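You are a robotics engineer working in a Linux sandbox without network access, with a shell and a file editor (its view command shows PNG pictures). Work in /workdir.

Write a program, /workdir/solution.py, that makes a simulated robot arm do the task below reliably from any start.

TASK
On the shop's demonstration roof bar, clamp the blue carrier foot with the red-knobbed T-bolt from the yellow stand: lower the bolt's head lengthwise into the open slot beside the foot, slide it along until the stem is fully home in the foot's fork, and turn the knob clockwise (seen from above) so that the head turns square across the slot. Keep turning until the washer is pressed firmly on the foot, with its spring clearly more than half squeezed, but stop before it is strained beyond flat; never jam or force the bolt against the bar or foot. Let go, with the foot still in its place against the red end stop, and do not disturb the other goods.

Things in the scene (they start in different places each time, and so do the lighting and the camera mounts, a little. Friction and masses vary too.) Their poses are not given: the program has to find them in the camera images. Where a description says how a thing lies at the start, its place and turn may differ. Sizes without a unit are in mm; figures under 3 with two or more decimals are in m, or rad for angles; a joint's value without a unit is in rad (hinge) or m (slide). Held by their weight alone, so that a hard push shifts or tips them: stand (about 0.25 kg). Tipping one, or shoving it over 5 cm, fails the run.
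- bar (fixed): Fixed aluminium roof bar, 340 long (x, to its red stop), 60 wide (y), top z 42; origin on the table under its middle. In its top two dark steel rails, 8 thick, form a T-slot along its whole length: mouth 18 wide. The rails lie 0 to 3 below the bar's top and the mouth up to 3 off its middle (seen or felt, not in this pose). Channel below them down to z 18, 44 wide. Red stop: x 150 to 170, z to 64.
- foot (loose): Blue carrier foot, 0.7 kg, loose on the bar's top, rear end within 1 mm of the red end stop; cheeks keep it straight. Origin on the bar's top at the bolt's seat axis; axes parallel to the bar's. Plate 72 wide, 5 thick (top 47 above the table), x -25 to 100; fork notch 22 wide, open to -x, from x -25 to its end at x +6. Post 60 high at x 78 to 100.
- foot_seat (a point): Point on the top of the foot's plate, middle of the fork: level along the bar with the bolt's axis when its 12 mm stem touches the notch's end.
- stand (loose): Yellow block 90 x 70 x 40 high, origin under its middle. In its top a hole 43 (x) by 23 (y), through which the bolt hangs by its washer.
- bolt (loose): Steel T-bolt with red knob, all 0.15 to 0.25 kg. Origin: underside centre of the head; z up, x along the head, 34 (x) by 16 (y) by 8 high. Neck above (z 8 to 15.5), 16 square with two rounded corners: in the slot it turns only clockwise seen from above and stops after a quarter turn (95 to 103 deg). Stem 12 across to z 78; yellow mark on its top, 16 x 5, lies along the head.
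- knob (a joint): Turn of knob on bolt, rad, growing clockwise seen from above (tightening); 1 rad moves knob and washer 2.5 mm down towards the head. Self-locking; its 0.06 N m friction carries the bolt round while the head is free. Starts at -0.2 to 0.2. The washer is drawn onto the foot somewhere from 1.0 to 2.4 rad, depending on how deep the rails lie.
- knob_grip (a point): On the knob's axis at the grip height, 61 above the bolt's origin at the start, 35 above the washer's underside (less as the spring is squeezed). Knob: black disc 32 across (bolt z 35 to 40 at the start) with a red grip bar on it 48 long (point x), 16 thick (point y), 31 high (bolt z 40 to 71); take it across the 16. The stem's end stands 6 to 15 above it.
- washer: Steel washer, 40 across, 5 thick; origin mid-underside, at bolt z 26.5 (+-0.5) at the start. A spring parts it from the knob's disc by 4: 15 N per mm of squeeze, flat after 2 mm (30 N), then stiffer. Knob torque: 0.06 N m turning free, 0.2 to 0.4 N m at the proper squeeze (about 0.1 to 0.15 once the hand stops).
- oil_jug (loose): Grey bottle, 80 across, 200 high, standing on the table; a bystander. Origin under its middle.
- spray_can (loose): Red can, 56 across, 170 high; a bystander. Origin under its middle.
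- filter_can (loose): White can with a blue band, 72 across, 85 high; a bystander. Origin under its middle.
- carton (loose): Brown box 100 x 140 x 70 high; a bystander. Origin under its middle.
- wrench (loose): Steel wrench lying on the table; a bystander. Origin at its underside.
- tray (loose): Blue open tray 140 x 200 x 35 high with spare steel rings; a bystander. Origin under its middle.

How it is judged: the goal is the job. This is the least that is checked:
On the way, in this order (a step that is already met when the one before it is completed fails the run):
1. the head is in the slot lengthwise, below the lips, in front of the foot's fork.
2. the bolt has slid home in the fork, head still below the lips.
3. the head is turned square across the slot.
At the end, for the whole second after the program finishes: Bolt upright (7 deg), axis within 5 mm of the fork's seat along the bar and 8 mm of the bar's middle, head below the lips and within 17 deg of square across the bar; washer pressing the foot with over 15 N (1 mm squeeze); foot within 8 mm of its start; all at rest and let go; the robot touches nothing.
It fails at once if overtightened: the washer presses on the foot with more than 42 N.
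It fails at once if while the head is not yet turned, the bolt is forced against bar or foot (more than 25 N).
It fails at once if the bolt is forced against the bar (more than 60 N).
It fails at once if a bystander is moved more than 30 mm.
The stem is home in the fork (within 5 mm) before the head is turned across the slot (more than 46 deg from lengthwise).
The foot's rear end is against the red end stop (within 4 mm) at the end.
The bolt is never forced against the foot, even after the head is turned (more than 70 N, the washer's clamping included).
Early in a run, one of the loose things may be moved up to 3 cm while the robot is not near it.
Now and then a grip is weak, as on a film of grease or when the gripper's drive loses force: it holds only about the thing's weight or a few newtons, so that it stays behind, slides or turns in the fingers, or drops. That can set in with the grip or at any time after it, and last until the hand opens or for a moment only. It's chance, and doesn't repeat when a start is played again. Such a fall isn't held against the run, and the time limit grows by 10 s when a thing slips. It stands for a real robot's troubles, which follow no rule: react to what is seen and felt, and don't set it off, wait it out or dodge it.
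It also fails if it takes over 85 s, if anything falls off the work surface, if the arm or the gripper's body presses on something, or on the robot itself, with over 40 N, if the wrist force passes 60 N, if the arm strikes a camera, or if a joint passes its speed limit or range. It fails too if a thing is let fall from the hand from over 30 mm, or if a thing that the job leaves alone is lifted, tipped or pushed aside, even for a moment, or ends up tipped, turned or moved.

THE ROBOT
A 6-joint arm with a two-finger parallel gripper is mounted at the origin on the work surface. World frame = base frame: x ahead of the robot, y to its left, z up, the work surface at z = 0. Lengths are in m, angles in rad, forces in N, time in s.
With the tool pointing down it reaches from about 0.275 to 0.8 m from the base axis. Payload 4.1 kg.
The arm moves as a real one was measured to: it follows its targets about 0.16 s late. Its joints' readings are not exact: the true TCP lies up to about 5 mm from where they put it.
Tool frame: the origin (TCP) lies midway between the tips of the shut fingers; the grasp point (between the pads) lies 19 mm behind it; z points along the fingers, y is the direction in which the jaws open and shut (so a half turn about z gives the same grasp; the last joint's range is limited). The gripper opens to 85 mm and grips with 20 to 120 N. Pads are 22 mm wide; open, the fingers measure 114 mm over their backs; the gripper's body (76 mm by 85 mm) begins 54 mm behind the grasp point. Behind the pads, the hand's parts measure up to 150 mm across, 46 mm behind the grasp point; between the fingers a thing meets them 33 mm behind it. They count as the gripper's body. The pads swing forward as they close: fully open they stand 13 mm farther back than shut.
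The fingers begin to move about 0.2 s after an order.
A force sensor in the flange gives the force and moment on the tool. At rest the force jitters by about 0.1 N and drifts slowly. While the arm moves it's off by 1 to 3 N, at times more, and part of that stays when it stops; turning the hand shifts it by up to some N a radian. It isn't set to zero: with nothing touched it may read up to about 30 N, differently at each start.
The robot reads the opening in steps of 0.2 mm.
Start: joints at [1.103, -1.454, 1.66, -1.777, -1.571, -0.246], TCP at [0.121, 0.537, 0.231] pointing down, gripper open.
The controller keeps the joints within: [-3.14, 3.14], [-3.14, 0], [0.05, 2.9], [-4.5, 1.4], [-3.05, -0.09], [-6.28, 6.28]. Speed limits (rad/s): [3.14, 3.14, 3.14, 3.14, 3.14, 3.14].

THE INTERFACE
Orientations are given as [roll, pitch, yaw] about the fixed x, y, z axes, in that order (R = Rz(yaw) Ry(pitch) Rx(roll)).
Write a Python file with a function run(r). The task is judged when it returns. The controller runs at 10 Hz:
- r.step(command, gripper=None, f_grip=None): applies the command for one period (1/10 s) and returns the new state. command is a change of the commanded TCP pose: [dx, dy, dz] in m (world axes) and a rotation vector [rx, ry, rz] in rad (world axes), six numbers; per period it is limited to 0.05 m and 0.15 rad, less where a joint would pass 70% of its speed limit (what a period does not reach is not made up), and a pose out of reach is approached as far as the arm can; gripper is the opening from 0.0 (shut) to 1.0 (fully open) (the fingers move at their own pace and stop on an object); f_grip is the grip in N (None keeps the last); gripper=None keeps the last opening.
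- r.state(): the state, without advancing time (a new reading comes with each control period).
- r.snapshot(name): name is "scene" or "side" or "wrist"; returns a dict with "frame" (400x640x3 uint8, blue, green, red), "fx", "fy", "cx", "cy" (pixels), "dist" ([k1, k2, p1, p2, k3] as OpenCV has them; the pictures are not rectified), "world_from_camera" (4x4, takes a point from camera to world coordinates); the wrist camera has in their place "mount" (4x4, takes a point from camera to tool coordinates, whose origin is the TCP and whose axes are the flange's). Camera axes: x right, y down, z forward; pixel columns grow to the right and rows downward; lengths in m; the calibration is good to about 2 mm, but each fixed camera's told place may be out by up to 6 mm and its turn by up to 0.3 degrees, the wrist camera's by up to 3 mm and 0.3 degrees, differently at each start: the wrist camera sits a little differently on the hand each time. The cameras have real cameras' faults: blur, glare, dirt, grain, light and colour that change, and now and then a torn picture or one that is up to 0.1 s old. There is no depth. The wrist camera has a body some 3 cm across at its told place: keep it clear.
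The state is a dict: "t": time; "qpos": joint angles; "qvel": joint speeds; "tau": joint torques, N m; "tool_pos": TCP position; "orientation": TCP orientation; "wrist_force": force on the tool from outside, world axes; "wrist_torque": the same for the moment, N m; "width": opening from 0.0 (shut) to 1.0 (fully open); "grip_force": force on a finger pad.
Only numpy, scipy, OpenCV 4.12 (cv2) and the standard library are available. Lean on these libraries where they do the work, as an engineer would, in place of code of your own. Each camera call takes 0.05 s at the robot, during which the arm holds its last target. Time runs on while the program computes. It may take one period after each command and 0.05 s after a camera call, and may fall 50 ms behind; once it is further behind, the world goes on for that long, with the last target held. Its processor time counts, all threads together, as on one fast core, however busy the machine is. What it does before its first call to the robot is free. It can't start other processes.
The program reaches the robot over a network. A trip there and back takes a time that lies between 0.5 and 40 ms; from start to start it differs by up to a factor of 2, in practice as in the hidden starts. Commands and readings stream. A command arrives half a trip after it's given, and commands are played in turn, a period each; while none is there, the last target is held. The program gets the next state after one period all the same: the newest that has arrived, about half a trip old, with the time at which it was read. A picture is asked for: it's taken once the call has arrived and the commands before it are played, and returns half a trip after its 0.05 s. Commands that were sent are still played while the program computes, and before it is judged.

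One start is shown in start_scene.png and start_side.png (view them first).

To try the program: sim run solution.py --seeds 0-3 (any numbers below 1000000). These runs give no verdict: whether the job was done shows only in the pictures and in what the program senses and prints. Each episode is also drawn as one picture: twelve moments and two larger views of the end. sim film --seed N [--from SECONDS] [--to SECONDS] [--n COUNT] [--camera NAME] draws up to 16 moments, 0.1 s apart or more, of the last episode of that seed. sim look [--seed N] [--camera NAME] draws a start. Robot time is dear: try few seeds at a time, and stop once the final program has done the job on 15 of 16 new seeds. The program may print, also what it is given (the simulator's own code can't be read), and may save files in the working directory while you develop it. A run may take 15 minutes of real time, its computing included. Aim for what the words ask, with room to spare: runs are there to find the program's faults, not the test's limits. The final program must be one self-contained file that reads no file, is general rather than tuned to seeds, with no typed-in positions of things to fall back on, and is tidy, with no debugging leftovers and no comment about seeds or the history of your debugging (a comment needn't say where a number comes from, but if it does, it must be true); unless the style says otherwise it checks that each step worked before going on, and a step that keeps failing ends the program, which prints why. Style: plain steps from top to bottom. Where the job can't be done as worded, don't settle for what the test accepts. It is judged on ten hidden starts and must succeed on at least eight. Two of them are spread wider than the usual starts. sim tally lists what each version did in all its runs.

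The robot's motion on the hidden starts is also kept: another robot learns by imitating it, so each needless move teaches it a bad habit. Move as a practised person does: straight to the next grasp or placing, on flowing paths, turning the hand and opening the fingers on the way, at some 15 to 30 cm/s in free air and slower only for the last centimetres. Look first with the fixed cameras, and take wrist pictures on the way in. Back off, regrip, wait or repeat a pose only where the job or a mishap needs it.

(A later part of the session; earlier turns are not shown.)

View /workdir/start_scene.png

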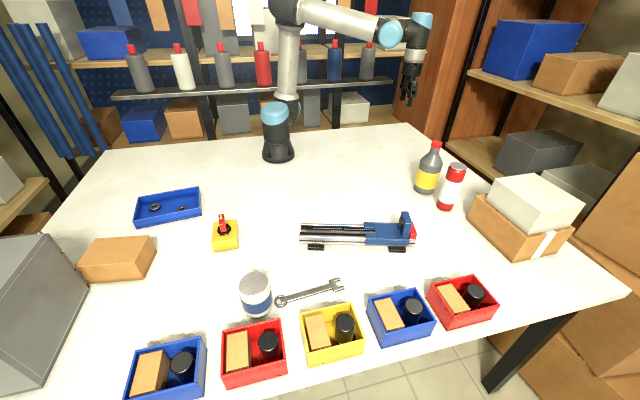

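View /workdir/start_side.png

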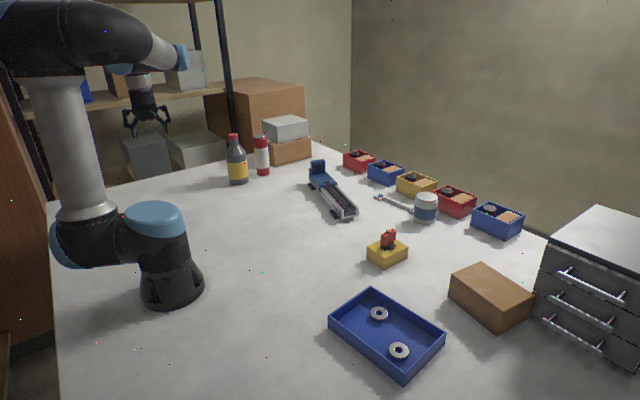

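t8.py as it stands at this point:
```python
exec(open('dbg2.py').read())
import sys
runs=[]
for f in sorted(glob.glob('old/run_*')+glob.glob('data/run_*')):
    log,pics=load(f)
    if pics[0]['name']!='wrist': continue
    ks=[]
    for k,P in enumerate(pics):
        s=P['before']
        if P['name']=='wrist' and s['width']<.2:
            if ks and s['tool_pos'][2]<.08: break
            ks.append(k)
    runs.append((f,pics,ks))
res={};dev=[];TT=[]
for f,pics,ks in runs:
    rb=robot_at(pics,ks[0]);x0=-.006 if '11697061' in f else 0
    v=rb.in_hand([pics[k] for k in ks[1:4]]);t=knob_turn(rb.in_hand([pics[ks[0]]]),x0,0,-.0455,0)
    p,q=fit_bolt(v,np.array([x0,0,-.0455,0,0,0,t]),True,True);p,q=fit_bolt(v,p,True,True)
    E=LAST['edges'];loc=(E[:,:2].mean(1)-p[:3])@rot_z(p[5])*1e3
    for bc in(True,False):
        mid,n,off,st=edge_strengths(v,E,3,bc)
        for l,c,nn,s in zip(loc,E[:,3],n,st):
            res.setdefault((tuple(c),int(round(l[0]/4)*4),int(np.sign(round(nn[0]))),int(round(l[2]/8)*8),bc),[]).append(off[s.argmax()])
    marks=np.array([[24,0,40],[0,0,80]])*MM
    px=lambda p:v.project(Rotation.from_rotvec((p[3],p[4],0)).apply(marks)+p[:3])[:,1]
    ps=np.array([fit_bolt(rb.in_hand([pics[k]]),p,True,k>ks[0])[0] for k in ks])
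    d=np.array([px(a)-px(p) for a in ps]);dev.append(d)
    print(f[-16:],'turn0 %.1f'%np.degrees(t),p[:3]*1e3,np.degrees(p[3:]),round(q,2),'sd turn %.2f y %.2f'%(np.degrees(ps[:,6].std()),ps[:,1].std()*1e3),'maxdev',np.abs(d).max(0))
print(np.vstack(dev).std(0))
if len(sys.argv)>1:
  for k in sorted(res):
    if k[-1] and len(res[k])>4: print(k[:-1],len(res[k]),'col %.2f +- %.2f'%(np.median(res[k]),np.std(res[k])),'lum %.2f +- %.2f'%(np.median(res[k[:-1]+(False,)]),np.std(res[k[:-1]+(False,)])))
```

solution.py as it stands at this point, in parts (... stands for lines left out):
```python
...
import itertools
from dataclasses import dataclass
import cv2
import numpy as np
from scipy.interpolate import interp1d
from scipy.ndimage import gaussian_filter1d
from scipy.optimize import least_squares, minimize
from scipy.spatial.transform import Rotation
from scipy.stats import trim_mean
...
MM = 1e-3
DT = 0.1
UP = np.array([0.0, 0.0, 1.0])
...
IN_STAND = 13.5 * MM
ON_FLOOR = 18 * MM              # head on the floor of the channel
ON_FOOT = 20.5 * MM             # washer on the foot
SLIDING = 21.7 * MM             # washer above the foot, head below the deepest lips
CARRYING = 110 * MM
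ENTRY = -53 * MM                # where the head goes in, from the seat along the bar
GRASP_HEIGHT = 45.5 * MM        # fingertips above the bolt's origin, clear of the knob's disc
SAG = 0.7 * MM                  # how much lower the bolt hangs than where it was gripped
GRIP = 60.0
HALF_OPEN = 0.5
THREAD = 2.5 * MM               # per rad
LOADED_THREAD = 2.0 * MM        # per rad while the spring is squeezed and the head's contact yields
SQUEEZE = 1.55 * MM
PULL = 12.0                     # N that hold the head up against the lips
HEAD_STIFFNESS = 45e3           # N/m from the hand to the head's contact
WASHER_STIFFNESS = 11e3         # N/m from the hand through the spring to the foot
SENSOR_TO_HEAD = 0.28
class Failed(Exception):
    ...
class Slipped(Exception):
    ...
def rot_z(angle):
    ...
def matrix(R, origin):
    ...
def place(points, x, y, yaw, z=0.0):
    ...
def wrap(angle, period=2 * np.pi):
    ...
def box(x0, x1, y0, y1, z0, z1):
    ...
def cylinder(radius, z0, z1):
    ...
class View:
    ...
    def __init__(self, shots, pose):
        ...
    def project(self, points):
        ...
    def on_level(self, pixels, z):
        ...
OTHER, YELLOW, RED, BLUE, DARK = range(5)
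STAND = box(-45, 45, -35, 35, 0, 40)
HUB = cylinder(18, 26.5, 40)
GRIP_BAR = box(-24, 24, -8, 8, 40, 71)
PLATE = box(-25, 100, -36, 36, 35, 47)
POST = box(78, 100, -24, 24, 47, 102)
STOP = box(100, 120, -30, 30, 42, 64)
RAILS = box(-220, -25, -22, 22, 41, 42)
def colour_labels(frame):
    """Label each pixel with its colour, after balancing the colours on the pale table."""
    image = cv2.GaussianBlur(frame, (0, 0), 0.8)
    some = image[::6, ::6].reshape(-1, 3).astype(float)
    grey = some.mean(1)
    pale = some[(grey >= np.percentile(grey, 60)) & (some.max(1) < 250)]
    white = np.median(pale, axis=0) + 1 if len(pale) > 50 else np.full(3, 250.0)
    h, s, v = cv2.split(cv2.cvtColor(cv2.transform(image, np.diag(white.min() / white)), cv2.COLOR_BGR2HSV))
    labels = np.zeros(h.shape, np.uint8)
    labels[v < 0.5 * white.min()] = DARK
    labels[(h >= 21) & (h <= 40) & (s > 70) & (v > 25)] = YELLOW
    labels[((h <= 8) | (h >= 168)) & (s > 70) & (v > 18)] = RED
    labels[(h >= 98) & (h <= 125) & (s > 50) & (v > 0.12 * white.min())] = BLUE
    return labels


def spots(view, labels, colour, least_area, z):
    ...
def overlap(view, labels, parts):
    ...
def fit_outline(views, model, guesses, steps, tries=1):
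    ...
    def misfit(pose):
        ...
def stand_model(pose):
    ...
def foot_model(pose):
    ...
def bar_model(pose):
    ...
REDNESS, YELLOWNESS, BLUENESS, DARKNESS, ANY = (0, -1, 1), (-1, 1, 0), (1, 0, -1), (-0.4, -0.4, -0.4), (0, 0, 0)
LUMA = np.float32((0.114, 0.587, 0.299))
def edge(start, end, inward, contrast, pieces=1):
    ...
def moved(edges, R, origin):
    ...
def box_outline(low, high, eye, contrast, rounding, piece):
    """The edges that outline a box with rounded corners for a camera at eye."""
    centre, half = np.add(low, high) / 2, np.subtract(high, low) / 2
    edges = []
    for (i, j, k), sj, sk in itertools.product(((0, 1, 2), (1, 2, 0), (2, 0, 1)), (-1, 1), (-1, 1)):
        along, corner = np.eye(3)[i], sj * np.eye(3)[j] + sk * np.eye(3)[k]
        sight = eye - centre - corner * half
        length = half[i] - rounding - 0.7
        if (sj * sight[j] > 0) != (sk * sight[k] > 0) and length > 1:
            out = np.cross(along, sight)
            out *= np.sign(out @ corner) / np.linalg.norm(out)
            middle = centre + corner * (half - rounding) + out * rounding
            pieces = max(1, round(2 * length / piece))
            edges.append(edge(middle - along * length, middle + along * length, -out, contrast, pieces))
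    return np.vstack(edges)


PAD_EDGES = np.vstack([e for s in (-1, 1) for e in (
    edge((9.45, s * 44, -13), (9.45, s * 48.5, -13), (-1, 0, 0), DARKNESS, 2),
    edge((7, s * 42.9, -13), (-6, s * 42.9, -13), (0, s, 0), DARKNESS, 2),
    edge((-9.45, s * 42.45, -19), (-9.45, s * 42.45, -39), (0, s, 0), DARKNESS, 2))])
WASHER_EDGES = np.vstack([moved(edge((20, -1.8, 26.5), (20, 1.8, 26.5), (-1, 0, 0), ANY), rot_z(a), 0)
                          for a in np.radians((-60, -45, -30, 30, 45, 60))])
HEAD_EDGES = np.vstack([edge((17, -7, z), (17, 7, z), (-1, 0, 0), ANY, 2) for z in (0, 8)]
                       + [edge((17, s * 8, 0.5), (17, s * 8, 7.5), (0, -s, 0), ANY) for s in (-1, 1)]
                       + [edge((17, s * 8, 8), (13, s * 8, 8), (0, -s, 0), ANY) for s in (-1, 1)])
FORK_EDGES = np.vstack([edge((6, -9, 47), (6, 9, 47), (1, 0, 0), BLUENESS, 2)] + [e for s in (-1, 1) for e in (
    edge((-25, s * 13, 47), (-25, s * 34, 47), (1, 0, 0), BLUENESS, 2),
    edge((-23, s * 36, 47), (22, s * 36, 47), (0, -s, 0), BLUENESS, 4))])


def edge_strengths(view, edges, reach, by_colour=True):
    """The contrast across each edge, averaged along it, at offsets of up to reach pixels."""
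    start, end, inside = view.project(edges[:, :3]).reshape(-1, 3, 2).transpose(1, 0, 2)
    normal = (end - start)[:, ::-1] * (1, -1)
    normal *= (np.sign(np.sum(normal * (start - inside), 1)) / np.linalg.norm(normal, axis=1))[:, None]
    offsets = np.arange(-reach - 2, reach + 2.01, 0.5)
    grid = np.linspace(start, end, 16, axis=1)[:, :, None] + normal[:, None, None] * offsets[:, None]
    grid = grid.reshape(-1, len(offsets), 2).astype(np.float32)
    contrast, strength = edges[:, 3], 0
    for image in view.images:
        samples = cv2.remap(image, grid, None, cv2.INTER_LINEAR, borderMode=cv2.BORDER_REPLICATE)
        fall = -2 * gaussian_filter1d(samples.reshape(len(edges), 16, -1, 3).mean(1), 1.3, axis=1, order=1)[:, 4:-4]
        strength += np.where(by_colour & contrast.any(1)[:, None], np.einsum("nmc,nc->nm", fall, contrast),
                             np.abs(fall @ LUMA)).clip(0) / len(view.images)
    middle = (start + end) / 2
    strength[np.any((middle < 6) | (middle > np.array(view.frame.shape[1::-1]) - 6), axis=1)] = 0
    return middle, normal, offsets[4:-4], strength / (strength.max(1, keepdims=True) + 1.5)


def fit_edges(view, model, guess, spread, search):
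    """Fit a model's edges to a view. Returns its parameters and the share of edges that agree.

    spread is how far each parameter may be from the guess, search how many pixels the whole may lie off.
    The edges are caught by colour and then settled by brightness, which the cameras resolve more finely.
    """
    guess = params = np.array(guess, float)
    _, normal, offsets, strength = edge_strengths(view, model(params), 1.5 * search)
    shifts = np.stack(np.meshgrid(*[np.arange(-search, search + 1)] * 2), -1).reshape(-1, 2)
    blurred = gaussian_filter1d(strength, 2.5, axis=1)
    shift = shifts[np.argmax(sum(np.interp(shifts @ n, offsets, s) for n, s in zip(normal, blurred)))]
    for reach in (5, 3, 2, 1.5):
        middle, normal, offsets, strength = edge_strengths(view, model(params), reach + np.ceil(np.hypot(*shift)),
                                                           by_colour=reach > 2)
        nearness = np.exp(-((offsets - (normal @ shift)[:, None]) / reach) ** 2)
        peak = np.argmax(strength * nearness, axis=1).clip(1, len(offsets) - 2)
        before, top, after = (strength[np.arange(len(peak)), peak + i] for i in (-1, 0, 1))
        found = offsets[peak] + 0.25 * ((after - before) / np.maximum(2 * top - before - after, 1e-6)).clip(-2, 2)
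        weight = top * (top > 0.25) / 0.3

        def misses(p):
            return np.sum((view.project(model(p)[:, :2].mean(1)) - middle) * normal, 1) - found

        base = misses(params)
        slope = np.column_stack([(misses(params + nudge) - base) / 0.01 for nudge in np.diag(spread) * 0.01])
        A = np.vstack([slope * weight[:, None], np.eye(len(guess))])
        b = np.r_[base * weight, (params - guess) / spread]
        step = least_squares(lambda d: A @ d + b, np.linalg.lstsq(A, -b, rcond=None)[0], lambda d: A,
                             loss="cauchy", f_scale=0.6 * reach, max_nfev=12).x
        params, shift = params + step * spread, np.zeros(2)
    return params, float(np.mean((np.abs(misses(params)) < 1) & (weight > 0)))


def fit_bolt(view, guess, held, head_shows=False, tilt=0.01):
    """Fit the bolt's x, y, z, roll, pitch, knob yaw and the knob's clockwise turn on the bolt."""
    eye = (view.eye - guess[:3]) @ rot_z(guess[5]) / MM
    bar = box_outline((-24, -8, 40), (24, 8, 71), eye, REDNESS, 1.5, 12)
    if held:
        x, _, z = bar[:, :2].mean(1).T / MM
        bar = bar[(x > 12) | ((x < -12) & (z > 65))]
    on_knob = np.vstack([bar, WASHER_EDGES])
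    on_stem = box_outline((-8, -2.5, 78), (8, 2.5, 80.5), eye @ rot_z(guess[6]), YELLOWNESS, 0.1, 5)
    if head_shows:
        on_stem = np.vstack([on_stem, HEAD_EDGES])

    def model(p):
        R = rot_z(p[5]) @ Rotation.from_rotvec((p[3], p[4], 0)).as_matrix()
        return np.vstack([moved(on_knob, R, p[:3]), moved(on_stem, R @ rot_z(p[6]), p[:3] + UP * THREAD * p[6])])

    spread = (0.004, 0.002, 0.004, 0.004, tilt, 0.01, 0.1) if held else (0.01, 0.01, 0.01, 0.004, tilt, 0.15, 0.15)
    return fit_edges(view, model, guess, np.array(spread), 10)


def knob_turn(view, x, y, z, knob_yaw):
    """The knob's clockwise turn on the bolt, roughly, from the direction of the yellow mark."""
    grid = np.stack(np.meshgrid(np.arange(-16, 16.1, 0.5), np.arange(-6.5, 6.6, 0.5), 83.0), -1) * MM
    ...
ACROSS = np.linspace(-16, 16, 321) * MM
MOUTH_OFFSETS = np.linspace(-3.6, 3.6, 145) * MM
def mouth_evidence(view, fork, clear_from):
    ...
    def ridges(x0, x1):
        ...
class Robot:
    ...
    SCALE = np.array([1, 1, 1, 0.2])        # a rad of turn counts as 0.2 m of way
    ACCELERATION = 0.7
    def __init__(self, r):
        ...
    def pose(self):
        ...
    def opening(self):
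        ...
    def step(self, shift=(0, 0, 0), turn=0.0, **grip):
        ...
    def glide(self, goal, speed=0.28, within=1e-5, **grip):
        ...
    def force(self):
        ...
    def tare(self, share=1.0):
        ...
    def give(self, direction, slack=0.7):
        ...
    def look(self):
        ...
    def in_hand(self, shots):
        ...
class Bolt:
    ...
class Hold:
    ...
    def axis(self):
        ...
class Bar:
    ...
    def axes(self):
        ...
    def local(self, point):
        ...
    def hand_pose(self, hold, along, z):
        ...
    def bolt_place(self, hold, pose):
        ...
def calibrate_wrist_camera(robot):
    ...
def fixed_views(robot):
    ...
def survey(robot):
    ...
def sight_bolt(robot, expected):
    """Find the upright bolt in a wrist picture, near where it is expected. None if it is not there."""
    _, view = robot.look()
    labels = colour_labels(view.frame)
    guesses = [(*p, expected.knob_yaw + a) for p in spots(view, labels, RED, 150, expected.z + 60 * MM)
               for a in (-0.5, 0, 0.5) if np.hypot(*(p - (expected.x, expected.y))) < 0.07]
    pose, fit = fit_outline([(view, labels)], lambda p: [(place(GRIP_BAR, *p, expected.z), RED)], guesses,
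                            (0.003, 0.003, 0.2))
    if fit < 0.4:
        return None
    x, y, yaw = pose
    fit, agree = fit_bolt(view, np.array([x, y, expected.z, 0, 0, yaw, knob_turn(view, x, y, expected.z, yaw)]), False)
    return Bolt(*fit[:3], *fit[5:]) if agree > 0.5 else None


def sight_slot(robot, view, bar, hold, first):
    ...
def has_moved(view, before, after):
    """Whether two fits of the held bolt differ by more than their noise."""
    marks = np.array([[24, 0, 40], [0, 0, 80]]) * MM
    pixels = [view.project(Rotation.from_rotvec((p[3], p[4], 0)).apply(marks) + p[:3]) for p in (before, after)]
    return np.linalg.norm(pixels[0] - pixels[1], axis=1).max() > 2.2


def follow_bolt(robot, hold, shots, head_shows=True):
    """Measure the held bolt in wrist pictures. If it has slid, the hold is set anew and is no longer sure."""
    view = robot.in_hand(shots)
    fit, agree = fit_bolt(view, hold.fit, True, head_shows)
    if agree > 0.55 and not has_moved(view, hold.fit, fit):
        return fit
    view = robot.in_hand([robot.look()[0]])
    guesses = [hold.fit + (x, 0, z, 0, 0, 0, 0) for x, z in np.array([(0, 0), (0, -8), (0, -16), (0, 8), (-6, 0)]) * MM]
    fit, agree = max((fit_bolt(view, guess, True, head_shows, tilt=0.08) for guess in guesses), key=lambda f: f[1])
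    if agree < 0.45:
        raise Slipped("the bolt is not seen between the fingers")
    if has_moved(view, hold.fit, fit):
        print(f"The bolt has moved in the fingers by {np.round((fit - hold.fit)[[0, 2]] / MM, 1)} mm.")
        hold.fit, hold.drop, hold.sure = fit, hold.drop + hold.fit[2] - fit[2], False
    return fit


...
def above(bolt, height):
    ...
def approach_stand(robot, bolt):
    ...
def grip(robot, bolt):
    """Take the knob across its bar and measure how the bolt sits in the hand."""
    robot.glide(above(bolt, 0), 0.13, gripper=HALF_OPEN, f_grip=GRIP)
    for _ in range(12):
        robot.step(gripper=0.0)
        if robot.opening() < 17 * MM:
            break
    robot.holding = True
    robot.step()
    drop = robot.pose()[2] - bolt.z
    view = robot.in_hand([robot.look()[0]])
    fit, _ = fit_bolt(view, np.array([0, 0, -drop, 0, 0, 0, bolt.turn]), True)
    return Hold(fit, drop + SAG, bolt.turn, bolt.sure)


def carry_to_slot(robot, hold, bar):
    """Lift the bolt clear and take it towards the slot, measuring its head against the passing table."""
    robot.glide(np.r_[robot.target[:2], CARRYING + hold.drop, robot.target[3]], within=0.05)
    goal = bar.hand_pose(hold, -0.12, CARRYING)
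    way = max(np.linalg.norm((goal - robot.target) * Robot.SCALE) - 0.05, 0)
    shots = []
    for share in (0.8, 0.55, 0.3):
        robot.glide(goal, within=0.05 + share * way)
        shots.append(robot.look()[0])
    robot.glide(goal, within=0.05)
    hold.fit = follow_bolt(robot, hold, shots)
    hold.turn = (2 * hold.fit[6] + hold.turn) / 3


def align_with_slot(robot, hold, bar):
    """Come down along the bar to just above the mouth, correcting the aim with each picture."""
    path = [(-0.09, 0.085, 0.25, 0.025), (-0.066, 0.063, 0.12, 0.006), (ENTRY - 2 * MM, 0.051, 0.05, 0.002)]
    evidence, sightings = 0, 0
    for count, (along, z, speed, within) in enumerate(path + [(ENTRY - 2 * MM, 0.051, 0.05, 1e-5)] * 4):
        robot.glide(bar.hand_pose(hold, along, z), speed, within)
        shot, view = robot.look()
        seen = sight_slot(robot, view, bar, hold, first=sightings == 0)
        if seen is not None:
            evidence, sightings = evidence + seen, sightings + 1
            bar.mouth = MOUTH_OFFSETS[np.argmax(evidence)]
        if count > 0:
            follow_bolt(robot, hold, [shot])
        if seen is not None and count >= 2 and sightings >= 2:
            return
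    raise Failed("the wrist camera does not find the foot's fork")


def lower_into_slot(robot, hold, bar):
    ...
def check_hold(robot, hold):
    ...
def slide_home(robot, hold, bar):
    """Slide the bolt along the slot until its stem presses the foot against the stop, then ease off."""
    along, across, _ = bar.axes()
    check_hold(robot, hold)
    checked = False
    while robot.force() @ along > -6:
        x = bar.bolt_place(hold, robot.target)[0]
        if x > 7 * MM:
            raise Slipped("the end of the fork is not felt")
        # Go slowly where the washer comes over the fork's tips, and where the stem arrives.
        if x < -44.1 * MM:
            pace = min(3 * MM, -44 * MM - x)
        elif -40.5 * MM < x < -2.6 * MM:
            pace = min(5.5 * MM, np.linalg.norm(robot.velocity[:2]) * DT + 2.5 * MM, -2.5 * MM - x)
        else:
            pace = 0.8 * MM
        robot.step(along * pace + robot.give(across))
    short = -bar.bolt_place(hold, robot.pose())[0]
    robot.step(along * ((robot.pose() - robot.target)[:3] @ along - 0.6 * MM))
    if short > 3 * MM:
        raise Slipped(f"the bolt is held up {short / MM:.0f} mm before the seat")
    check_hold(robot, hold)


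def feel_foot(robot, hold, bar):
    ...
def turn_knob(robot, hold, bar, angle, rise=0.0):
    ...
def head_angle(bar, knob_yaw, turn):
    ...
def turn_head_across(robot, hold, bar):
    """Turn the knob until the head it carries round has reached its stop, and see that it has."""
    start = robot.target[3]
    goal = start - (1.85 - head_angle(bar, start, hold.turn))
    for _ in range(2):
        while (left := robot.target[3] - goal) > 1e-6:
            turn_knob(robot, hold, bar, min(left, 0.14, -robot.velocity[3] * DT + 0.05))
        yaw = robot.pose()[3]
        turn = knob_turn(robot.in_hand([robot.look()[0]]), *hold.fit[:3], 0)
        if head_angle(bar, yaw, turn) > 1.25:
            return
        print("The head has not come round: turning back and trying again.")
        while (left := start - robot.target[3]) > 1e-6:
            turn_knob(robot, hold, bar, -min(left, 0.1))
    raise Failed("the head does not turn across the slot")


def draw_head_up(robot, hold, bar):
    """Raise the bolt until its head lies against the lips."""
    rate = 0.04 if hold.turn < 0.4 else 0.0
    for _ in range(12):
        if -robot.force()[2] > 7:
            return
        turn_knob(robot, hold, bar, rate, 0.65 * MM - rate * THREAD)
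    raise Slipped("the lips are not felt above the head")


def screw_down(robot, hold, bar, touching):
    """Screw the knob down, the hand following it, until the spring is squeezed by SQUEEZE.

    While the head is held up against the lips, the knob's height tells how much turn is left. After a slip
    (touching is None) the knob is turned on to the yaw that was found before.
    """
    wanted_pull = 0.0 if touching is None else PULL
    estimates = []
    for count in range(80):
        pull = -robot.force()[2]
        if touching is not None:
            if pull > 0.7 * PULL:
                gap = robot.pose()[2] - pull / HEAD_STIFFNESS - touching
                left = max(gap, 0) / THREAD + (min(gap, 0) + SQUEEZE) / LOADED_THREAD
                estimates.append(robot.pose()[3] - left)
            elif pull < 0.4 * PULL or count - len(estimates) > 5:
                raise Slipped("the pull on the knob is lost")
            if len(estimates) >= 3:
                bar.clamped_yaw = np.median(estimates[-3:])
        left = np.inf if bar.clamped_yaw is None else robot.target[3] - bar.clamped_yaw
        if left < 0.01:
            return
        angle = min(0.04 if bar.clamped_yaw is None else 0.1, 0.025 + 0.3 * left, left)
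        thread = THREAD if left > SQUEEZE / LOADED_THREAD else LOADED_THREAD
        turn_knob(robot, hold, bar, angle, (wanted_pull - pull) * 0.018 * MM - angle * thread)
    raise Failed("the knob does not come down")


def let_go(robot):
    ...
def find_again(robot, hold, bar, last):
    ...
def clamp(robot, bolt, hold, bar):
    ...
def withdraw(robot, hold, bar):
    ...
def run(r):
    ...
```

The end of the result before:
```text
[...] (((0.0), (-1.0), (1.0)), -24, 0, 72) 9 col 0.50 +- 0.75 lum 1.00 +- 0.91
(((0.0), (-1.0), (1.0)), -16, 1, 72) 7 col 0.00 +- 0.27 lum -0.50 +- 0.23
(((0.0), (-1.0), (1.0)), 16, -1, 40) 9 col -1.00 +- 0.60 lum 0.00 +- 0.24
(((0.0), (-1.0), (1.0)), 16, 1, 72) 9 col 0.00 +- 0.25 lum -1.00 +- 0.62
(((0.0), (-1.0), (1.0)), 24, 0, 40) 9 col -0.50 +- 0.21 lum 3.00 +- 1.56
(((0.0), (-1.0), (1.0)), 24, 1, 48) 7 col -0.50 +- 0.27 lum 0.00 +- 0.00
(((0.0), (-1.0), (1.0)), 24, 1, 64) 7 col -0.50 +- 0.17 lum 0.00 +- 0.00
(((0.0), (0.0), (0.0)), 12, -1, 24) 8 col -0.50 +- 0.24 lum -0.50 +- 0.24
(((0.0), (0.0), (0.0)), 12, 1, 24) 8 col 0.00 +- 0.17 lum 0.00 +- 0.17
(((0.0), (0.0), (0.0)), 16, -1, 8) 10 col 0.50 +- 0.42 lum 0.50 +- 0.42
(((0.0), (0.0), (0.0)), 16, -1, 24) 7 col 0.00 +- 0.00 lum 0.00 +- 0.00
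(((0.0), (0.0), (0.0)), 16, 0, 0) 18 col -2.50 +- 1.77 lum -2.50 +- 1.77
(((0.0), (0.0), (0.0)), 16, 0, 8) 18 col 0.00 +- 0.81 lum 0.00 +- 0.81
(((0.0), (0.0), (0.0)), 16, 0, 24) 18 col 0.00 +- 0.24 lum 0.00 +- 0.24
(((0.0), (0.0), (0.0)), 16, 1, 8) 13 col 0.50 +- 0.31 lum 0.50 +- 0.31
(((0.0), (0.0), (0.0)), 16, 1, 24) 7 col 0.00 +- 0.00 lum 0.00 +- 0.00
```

```bash
cd /workdir; python3 - <<'E'
s=open('solution.py').read()
def rep(a,b):
    global s
    assert s.count(a)==1,(a,s.count(a)); s=s.replace(a,b)
rep('''def edge_strengths(view, edges, reach, by_colour=True):
    """The contrast across each edge, averaged along it, at offsets of up to reach pixels."""''','''def edge_strengths(view, edges, reach, fine=False):
    """The contrast across each edge, averaged along it, at offsets of up to reach pixels.

    Colour is the surer sign of an edge, but the cameras resolve brightness more finely: fine uses both.
    """''')
a=s.index("    contrast, strength = edges[:, 3], 0");b=s.index("def fit_edges")
s=s[:a]+'''    profiles = np.array([cv2.remap(image, grid, None, cv2.INTER_LINEAR, borderMode=cv2.BORDER_REPLICATE)
                         .reshape(len(edges), 16, -1, 3).mean(1) for image in view.images])
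    fall = -2 * gaussian_filter1d(profiles, 1.3, axis=2, order=1)[:, :, 4:-4]
    colour, brightness = (s / (s.max(1, keepdims=True) + 1.5) for s in (
        np.einsum("inmc,nc->inm", fall, edges[:, 3]).clip(0).mean(0), np.abs(fall @ LUMA).mean(0)))
    share = (0.4 if fine else 1.0) * edges[:, 3].any(1)[:, None]
    strength = share * colour + (1 - share) * brightness
    middle = (start + end) / 2
    strength[np.any((middle < 6) | (middle > np.array(view.frame.shape[1::-1]) - 6), axis=1)] = 0
    return middle, normal, offsets[4:-4], strength


'''+s[b:]
rep("by_colour=reach > 2","fine=reach <= 2")
rep("    The edges are caught by colour and then settled by brightness, which the cameras resolve more finely.\n","")
rep("(s > 70) & (v > 18)] = RED","(s > 70) & (v > 0.08 * white.min())] = RED")
rep('''    labels = colour_labels(view.frame)
    guesses = [(*p, expected.knob_yaw + a)''','''    labels = colour_labels(view.frame)
    red = cv2.morphologyEx((labels == RED).astype(np.uint8), cv2.MORPH_OPEN, np.ones((3, 3), np.uint8))
    labels[cv2.morphologyEx(red, cv2.MORPH_CLOSE, np.ones((45, 15), np.uint8)) > 0] = RED    # bridges the stem
    guesses = [(*p, expected.knob_yaw + a)''')
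rep('''(0.003, 0.003, 0.2))
    if fit''','''(0.004, 0.004, 0.2))
    if fit''')
rep('''WASHER_EDGES = np.vstack([moved(edge((20, -1.8, 26.5), (20, 1.8, 26.5), (-1, 0, 0), ANY), rot_z(a), 0)
                          for a in np.radians((-60, -45, -30, 30, 45, 60))])''','''WASHER_FRONT, WASHER_REAR = (
    np.vstack([moved(edge((19.9, -1.8, z), (19.9, 1.8, z), (-1, 0, 0), ANY), rot_z(np.radians(s * a)), 0)
               for a in angles for s in (-1, 1)]) for z, angles in ((26.5, (30, 45, 60)), (31.5, (100, 115, 130))))''')
rep('''    on_knob = np.vstack([bar, WASHER_EDGES])''','''    on_knob = np.vstack([bar, WASHER_FRONT] if held else [bar, WASHER_FRONT, WASHER_REAR])''')
rep("np.array(spread), 10)","np.array(spread), 10 if held else 15)")
rep("(8, 2.5, 80.5)","(8, 2.5, 81)")
rep("REDNESS, 1.5, 12)","REDNESS, 1.2, 12)")
open('solution.py','w').write(s)
E
sed -i 's/edge_strengths(v,E,3,bc)/edge_strengths(v,E,3,not bc)/' t8.py; python3 t8.py
cat > t9.py <<'E'
exec(open('dbg2.py').read())
o=[]
for f in sorted(glob.glob('old/run_*')+glob.glob('data/run_*')):
    log,pics=load(f)
    if pics[0]['name']!='wrist': continue
    rb=robot_at(pics,5);h=rb.pose();x0=-.006 if '11697061' in f else 0
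    t=knob_turn(rb.in_hand([pics[5]]),x0,0,-.0455,0);p,_=fit_bolt(rb.in_hand([pics[5]]),np.array([x0,0,-.0455,0,0,0,t]),True)
    true=h[:3]+rot_z(h[3])@p[:3];out=f[-16:]
    for k in(3,4)+((len(pics)-1,) if 'withd' in pics[-1].get('phase','') else ()):
        rb=robot_at(pics,k);t0=time.process_time()
        if k>5: h=rb.pose();true=h[:3]
        b=sight_bolt(rb,Bolt(true[0]+.01,true[1],IN_STAND if k<5 else ON_FOOT,h[3]+.15))
        if b is None: out+=' None';continue
        out+=' | %s %s'%(rot_z(h[3]).T@(np.array([b.x,b.y,b.z])-true)*1e3,np.degrees([b.knob_yaw-h[3],b.turn-p[6]]))
        if k>3:
            c=LAST['view'].project(LAST['edges'][:,0]).mean(0).astype(int);o.append(draw(LAST['view'],LAST['edges'],c[0]-50,min(c[1]-85,210),100,190,2.5,.5))
    print(out,round(time.process_time()-t0,3))
mosaic(o,8)
E
python3 t9.py
```

View /workdir/m.png

```text
11579364_162.pkl turn0 -3.6 [ -0.57  -0.28 -46.53] [-0.00 -0.28  0.22 -4.92] 0.86 sd turn 0.49 y 0.11 maxdev [0.95 0.27]
11663568_175.pkl turn0 -6.2 [ -0.05   0.15 -44.83] [ 0.28  0.07  0.13 -6.44] 0.86 sd turn 0.80 y 0.08 maxdev [1.07 0.37]
11697061_199.pkl turn0 0.2 [ -6.11   0.15 -46.19] [ 0.46 -0.44  0.05  3.90] 0.86 sd turn 0.29 y 0.18 maxdev [1.27 4.48]
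11574489_235.pkl turn0 -5.9 [  1.18  -0.14 -46.22] [ 0.06  0.06  0.24 -5.21] 0.83 sd turn 1.00 y 0.14 maxdev [1.08 0.95]
_11648624_88.pkl turn0 9.2 [  0.35  -0.23 -44.99] [-0.06  0.08  0.11  7.75] 0.9 sd turn 0.34 y 0.09 maxdev [0.68 0.52]
11663568_267.pkl turn0 -6.0 [  0.75  -0.17 -44.71] [ 0.02  0.09  0.13 -6.56] 0.86 sd turn 0.83 y 0.14 maxdev [1.00 0.42]
11707454_260.pkl turn0 5.1 [  1.08  -0.26 -46.14] [ 0.06 -1.13  0.23  5.27] 0.97 sd turn 0.41 y 0.07 maxdev [1.07 0.70]
_11707454_87.pkl turn0 5.5 [  0.50  -0.07 -46.19] [ 0.21 -1.11  0.30  5.18] 1.0 sd turn 0.48 y 0.11 maxdev [0.92 0.66]
11965065_250.pkl turn0 11.5 [  0.47  -0.23 -45.38] [-0.08 -0.13  0.27  8.97] 0.9 sd turn 0.89 y 0.23 maxdev [1.00 0.48]
[0.53 0.74]
11579364_162.pkl | [0.54 0.46 0.92] [ 1.47 -1.11] | [0.79 0.28 1.26] [ 0.12 -0.24] | [ -2.19  -0.99 -48.29] [ 4.10 84.81] 0.138
11663568_175.pkl | [ 0.01 -0.10 -1.19] [-0.10  0.84] | [0.55 0.46 0.96] [0.74 0.43] | [ -0.48   0.18 -46.55] [ 5.02 94.92] 0.162
11697061_199.pkl | [ 0.58 -0.35  0.36] [ 2.02 -2.93] | [0.54 0.38 1.63] [ 0.32 -0.13] | [  0.38   0.21 -43.93] [ 3.83 85.99] 0.112
11574489_235.pkl | [-0.64 -0.99 -0.67] [-2.17  1.54] | [0.36 0.14 2.38] [ 0.33 -0.32] 0.154
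_11648624_88.pkl | [-0.07 -1.70 -4.49] [ 0.13 -1.36] | [0.44 0.05 0.65] [ 0.44 -0.07] 0.107
11663568_267.pkl | [ 0.83 -7.43 -7.22] [-1.00  0.13] | [0.79 0.25 1.70] [ 0.33 -0.76] 0.106
11707454_260.pkl | [ 2.41 -2.94 -5.95] [-0.69 -4.27] | [0.96 0.09 1.13] [ 0.04 -0.44] 0.149
_11707454_87.pkl | [ 1.64 -2.59 -5.82] [-0.22  2.14] | [0.79 0.23 1.08] [ 0.26 -0.49] 0.181
11965065_250.pkl | [ 0.96 -0.14 -2.13] [0.36 0.25] | [ 0.73 -0.04  0.92] [0.21 0.01] 0.134
```

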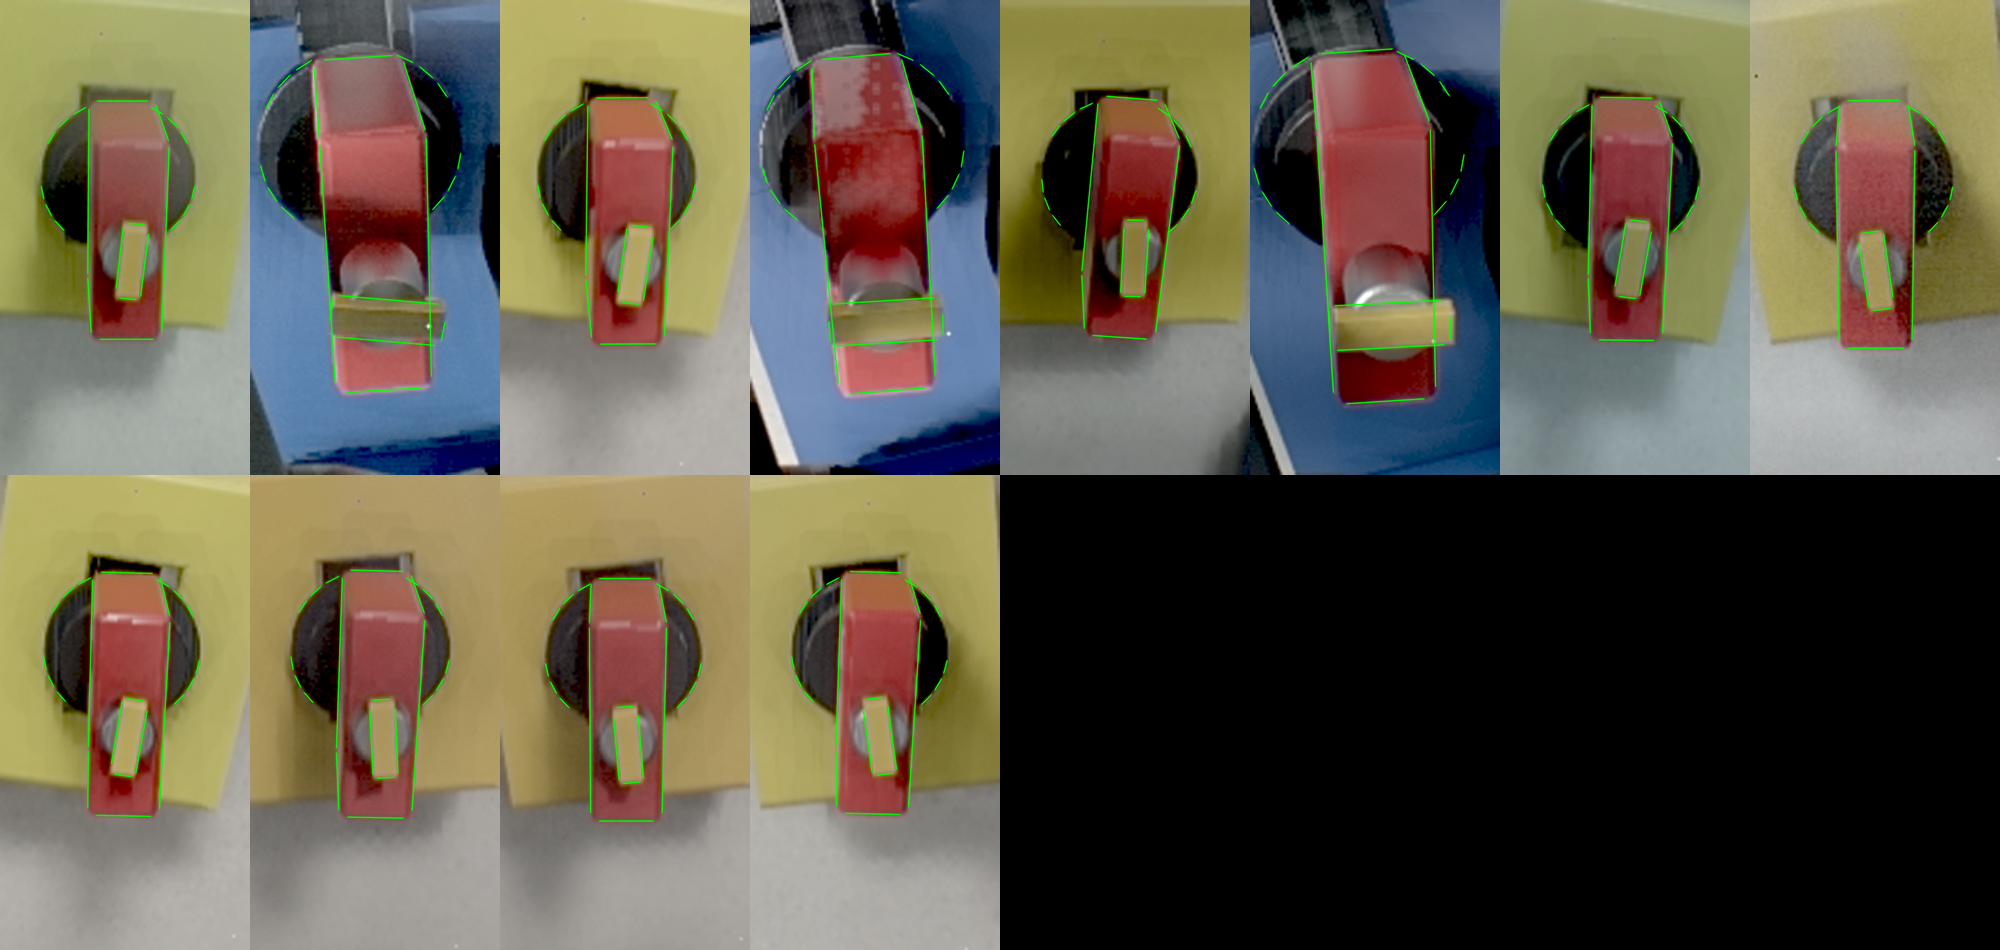

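```bash
cd /workdir; python3 - <<'E'
s=open('solution.py').read()
def rep(a,b):
    global s
    assert s.count(a)==1,(a,s.count(a)); s=s.replace(a,b)
rep('''def fit_bolt(view, guess, held, head_shows=False, tilt=0.01):
    """Fit the bolt's x, y, z, roll, pitch, knob yaw and the knob's clockwise turn on the bolt."""
''','''# How far the bolt's x, y, z, roll, pitch, knob yaw and knob's turn may be from their guesses.
STANDING = (0.01, 0.01, 0.01, 0.004, 0.01, 0.15, 0.15)
GRIPPED = (0.004, 0.002, 0.004, 0.004, 0.007, 0.01, 0.1)
FOLLOWED = (0.002, 0.0003, 0.002, 0.001, 0.001, 0.002, 0.03)
SLID = (0.004, 0.001, 0.006, 0.004, 0.06, 0.01, 0.03)


def fit_bolt(view, guess, spread, head_shows=False):
    """Fit the bolt's x, y, z, roll, pitch, knob yaw and the knob's clockwise turn on the bolt."""
    held = spread is not STANDING
''')
rep('''    spread = (0.004, 0.002, 0.004, 0.004, tilt, 0.01, 0.1) if held else (0.01, 0.01, 0.01, 0.004, tilt, 0.15, 0.15)
''','')
rep("knob_turn(view, x, y, expected.z, yaw)]), False)","knob_turn(view, x, y, expected.z, yaw)]), STANDING)")
rep("0, 0, 0, bolt.turn]), True)","0, 0, 0, bolt.turn]), GRIPPED)")
open('solution.py','w').write(s)
E
sed -i 's/,True,True)/,GRIPPED,True)/g; s/p,True,k>ks\[0\]/p,FOLLOWED,k>ks[0]/' t8.py; sed -i 's/t\]),True)/t]),GRIPPED)/' t9.py; python3 t8.py
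cat > t10.py <<'E'
exec(open('dbg2.py').read())
for f in sorted(glob.glob('old/run_*_2??.pkl')):
    log,pics=load(f);n=len(pics)
    rb=robot_at(pics,n-2);v=rb.in_hand([pics[n-2]]);t=knob_turn(v,0,0,-.0455,0)
    p,q=fit_bolt(v,np.array([0,0,-.0455,0,0,0,t]),(0.004, 0.002, 0.004, 0.004, 0.007, 0.1, 0.1));h=rb.pose()
    rb=robot_at(pics,n-1);b=sight_bolt(rb,Bolt(h[0],h[1],ON_FOOT,h[3]))
    print('held',p[:3]*1e3,np.degrees(p[3:]),q,'released',np.degrees([b.knob_yaw-h[3],b.turn]))
import cProfile
cProfile.run('for i in range(5): sight_bolt(rb,Bolt(h[0],h[1],ON_FOOT,h[3]))','prof');import pstats;pstats.Stats('prof').sort_stats('cumtime').print_stats(22)
E
python3 t10.py | cut -c1-150
```

```text
11579364_162.pkl turn0 -3.6 [ -0.60  -0.27 -46.39] [-0.02 -0.19  0.22 -4.87] 0.86 sd turn 0.31 y 0.09 maxdev [0.97 0.33]
11663568_175.pkl turn0 -6.2 [ -0.05   0.15 -44.85] [ 0.28  0.06  0.12 -6.44] 0.86 sd turn 0.71 y 0.06 maxdev [1.32 0.28]
11697061_199.pkl turn0 0.2 [ -6.01   0.14 -45.15] [0.31 0.00 0.03 4.03] 0.83 sd turn 0.16 y 0.08 maxdev [1.27 2.47]
11574489_235.pkl turn0 -5.9 [  1.17  -0.14 -46.23] [ 0.06  0.06  0.24 -5.21] 0.83 sd turn 0.83 y 0.10 maxdev [1.17 0.48]
_11648624_88.pkl turn0 9.2 [  0.35  -0.23 -45.01] [-0.06  0.07  0.10  7.75] 0.9 sd turn 0.31 y 0.06 maxdev [0.61 0.47]
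11663568_267.pkl turn0 -6.0 [  0.75  -0.17 -44.74] [ 0.02  0.07  0.12 -6.56] 0.86 sd turn 0.70 y 0.08 maxdev [1.23 0.21]
11707454_260.pkl turn0 5.1 [  1.08  -0.26 -46.12] [ 0.06 -1.11  0.23  5.27] 1.0 sd turn 0.34 y 0.08 maxdev [0.47 0.75]
_11707454_87.pkl turn0 5.5 [  0.50  -0.07 -46.16] [ 0.21 -1.09  0.31  5.18] 1.0 sd turn 0.36 y 0.08 maxdev [0.45 0.63]
11965065_250.pkl turn0 11.5 [  0.46  -0.24 -45.33] [-0.08 -0.09  0.28  8.97] 0.9 sd turn 0.29 y 0.06 maxdev [1.27 0.25]
[0.55 0.39]
held [  1.10   0.11 -46.32] [ 0.16 -0.12  0.35 86.29] 1.0 released [ 0.51 87.73]
held [  0.25   0.39 -44.55] [  0.39   0.76   0.31 141.37] 0.8571428571428571 released [  0.64 139.86]
held [  0.33   0.13 -44.60] [  0.09   0.47   0.22 123.76] 0.9523809523809523 released [  0.63 126.62]
held [  0.40   0.09 -45.06] [  0.12  -0.10   0.40 121.67] 0.8571428571428571 released [  0.18 121.38]
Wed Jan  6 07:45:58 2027    prof

         109133 function calls (108908 primitive calls) in 0.961 seconds

   Ordered by: cumulative time
   List reduced from 367 to 22 due to restriction <22>

   ncalls  tottime  percall  cumtime  percall filename:lineno(function)
        1    0.000    0.000    0.961    0.961 {built-in method builtins.exec}
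        1    0.000    0.000    0.961    0.961 <string>:1(<module>)
        5    0.004    0.001    0.961    0.192 <string>:504(sight_bolt)
        5    0.001    0.000    0.454    0.091 <string>:303(fit_bolt)
        5    0.000    0.000    0.424    0.085 <string>:3(fit_edges)
        5    0.010    0.002    0.423    0.085 <string>:264(fit_edges)
        5    0.000    0.000    0.384    0.077 <string>:165(fit_outline)
      285    0.005    0.000    0.353    0.001 <string>:167(misfit)
      285    0.084    0.000    0.312    0.001 <string>:145(overlap)
      480    0.015    0.000    0.165    0.000 <string>:96(project)
      480    0.142    0.000    0.142    0.000 {projectPoints}
      165    0.005    0.000    0.109    0.001 <string>:283(misses)
       25    0.025    0.001    0.094    0.004 <string>:241(edge_strengths)
        5    0.024    0.005    0.071    0.014 <string>:122(colour_labels)
     5210    0.049    0.000    0.049    0.000 {method 'reduce' of 'numpy.ufunc' objects}
```

```bash
cd /workdir; python3 - <<'E'
s=open('solution.py').read()
def rep(a,b):
    global s
    assert s.count(a)==1,(a,s.count(a)); s=s.replace(a,b)
rep('max_nfev=12).x','ftol=1e-3, max_nfev=8).x')
rep("    return np.linalg.norm(pixels[0] - pixels[1], axis=1).max() > 2.2","    return np.linalg.norm(pixels[0] - pixels[1], axis=1).mean() > 2")
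rep('''def follow_bolt(robot, hold, shots, head_shows=True):''','''def follow_bolt(robot, hold, shots, spread=FOLLOWED, head_shows=True):''')
rep("fit_bolt(view, hold.fit, True, head_shows)","fit_bolt(view, hold.fit, spread, head_shows)")
rep("fit_bolt(view, guess, True, head_shows, tilt=0.08)","fit_bolt(view, guess, SLID, head_shows)")
rep("follow_bolt(robot, hold, shots)\n","follow_bolt(robot, hold, shots, GRIPPED)\n")
rep('''    """Turn the knob until the head it carries round has reached its stop, and see that it has."""''','''    """Turn the knob until the head it carries round is square, short of where its neck wedges in the mouth."""''')
rep("goal = start - (1.85 - head_angle","goal = start - (1.53 - head_angle")
rep("if head_angle(bar, yaw, turn) > 1.25:","if head_angle(bar, yaw, turn) > 1.05:")
a=s.index("def draw_head_up");b=s.index("def screw_down")
s=s[:a]+'''def draw_head_up(robot, hold, bar):
    """Raise the bolt until its head lies against the lips."""
    for _ in range(12):
        if -robot.force()[2] > 5:
            return
        turn_knob(robot, hold, bar, 0.0, 0.7 * MM)
    raise Slipped("the lips are not felt above the head")


'''+s[b:]
rep('''        angle = min(0.04 if bar.clamped_yaw is None else 0.1, 0.025 + 0.3 * left, left)
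        thread = THREAD if left > SQUEEZE / LOADED_THREAD else LOADED_THREAD
''','''        angle = min(0.1, 0.03 * (count + 1), 0.025 + 0.3 * left, left)
        # At first the head still turns on to its stop, and the knob does not come down.
        thread = 0.0 if count < 3 else THREAD if left > SQUEEZE / LOADED_THREAD else LOADED_THREAD
''')
rep("(-0.09, 0.085, 0.25, 0.025)","(-0.075, 0.08, 0.25, 0.02)")
rep("(-0.066, 0.063, 0.12, 0.006)","(-0.064, 0.062, 0.12, 0.005)")
rep("bar.hand_pose(hold, -0.12, CARRYING)","bar.hand_pose(hold, -0.1, CARRYING)")
rep("    checked = False\n","")
open('solution.py','w').write(s)
E
cat > probe.py <<'E'

_withdraw=withdraw
def withdraw(robot,hold,bar):
    h=robot.pose(); c=h[:3]+rot_z(h[3])@hold.axis(); ky=h[3]
    try: _withdraw(robot,hold,bar)
    except Failed as e: print('FAILED',e)
    _R[0].phase='probe'
    def touch(p,z,yaw):
        yaw=robot.target[3]+wrap(yaw-robot.target[3],np.pi)
        robot.glide(np.r_[robot.target[:2],0.112,robot.target[3]],gripper=0.0)
        robot.glide(np.r_[p[:2],0.112,yaw],gripper=0.0)
        robot.glide(np.r_[p[:2],z+0.0025,yaw],0.1)
        for i in range(4): robot.step()
        robot.tare();o=[]
        while robot.force()[2]<7 and robot.target[2]>z-0.006:
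            robot.step(-UP*(0.0003 if robot.force()[2]<1.5 else 0.0001)); o.append((robot.force()[2],robot.pose()[2]))
        for i in range(2): robot.step(); o.append((robot.force()[2],robot.pose()[2]))
        o=np.array(o);o=o[o[:,0]>2];k=np.polyfit(o[:,0],o[:,1],1)
        return np.polyval(k,4)*1e3
    dz=h[2]-19*MM-hold.drop
    u=rot_z(ky)[:,0];ex,ey,_=bar.axes();s0=np.array([bar.x,bar.y,0])
    k1=touch(c+u*0.022,0.090+dz,ky+np.pi/2);k2=touch(c-u*0.022,0.090+dz,ky+np.pi/2)
    f1=touch(c+ex*0.048,0.047+dz,bar.yaw);f2=touch(s0-ex*0.05+ey*0.026,0.042+dz,bar.yaw)+5
    print('PROBE knob %.2f %.2f foot %.2f %.2f  squeeze %.2f'%(k1,k2,f1,f2,44.5-((k1+k2)/2-(f1+f2)/2)))
    robot.glide(robot.target+(0,0,0.05,0))
E
mv data/run_* data/ev_* old/; cat solution.py rec.py probe.py > dev.py; sim run dev.py --seeds 7-8; sim run dev.py --seeds 11
```

```text
seed 7: ran (31.37 s, 0.13 s of it while the program computed)
  peaks (forces smoothed over 0.04 s; joint_speed as a share of its limit): {'wrist_N': 22.03, 'joint_speed': 0.45}
  printed:
    touch err 0.38 mouth 2.80 turn -0.121 axis [-0.48 -0.31  0.  ]
    end depth 1.41 lag 0.17
    Clamped: -0.0 mm from the seat, head at 100 deg to the slot.
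    PROBE knob 93.24 93.29 foot 49.91 49.52  squeeze 0.95
    survey@0.0 approa@0.0 grip@3.8 carry_@4.8 align_@6.7 lower_@7.7 slide_@9.9 feel_f@12.1 turn_h@13.0 draw_h@14.2 screw_@14.8 withdr@17.0
    data/run_11574489_291.pkl
seed 8: ran (32.03 s, 0.17 s of it while the program computed)
  peaks (forces smoothed over 0.04 s; joint_speed as a share of its limit): {'wrist_N': 17.73, 'joint_speed': 0.46}
  printed:
    touch err 0.05 mouth -0.70 turn 0.165 axis [-0.74 -0.18  0.  ]
    end depth 1.38 lag 0.17
    Clamped: 1.4 mm from the seat, head at 101 deg to the slot.
    PROBE knob 93.05 93.11 foot 49.63 49.42  squeeze 0.94
    survey@0.0 approa@0.0 grip@4.4 carry_@5.3 align_@7.5 lower_@8.5 slide_@10.6 feel_f@13.0 turn_h@13.9 draw_h@15.1 screw_@15.8 withdr@18.2
    data/run_11965065_297.pkl
seed 7 drawn, picture: /workdir/pics/film_33_7.png
seed 8 drawn, picture: /workdir/pics/film_33_8.png
2 run
seed 11: ran (31.87 s, 0.2 s of it while the program computed)
  peaks (forces smoothed over 0.04 s; joint_speed as a share of its limit): {'wrist_N': 17.5, 'joint_speed': 0.45}
  printed:
    touch err 1.03 mouth -1.30 turn -0.073 axis [-0.67 -0.25  0.  ]
    end depth 1.49 lag 0.10
    Clamped: 0.2 mm from the seat, head at 105 deg to the slot.
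    PROBE knob 93.63 93.73 foot 50.16 49.88  squeeze 0.84
    survey@0.0 approa@0.0 grip@3.8 carry_@4.7 align_@6.4 lower_@7.4 slide_@9.6 feel_f@11.9 turn_h@12.6 draw_h@13.8 screw_@14.5 withdr@17.1
    data/run_11579364_295.pkl
seed 11 drawn, picture: /workdir/pics/film_34_11.png
1 run
```

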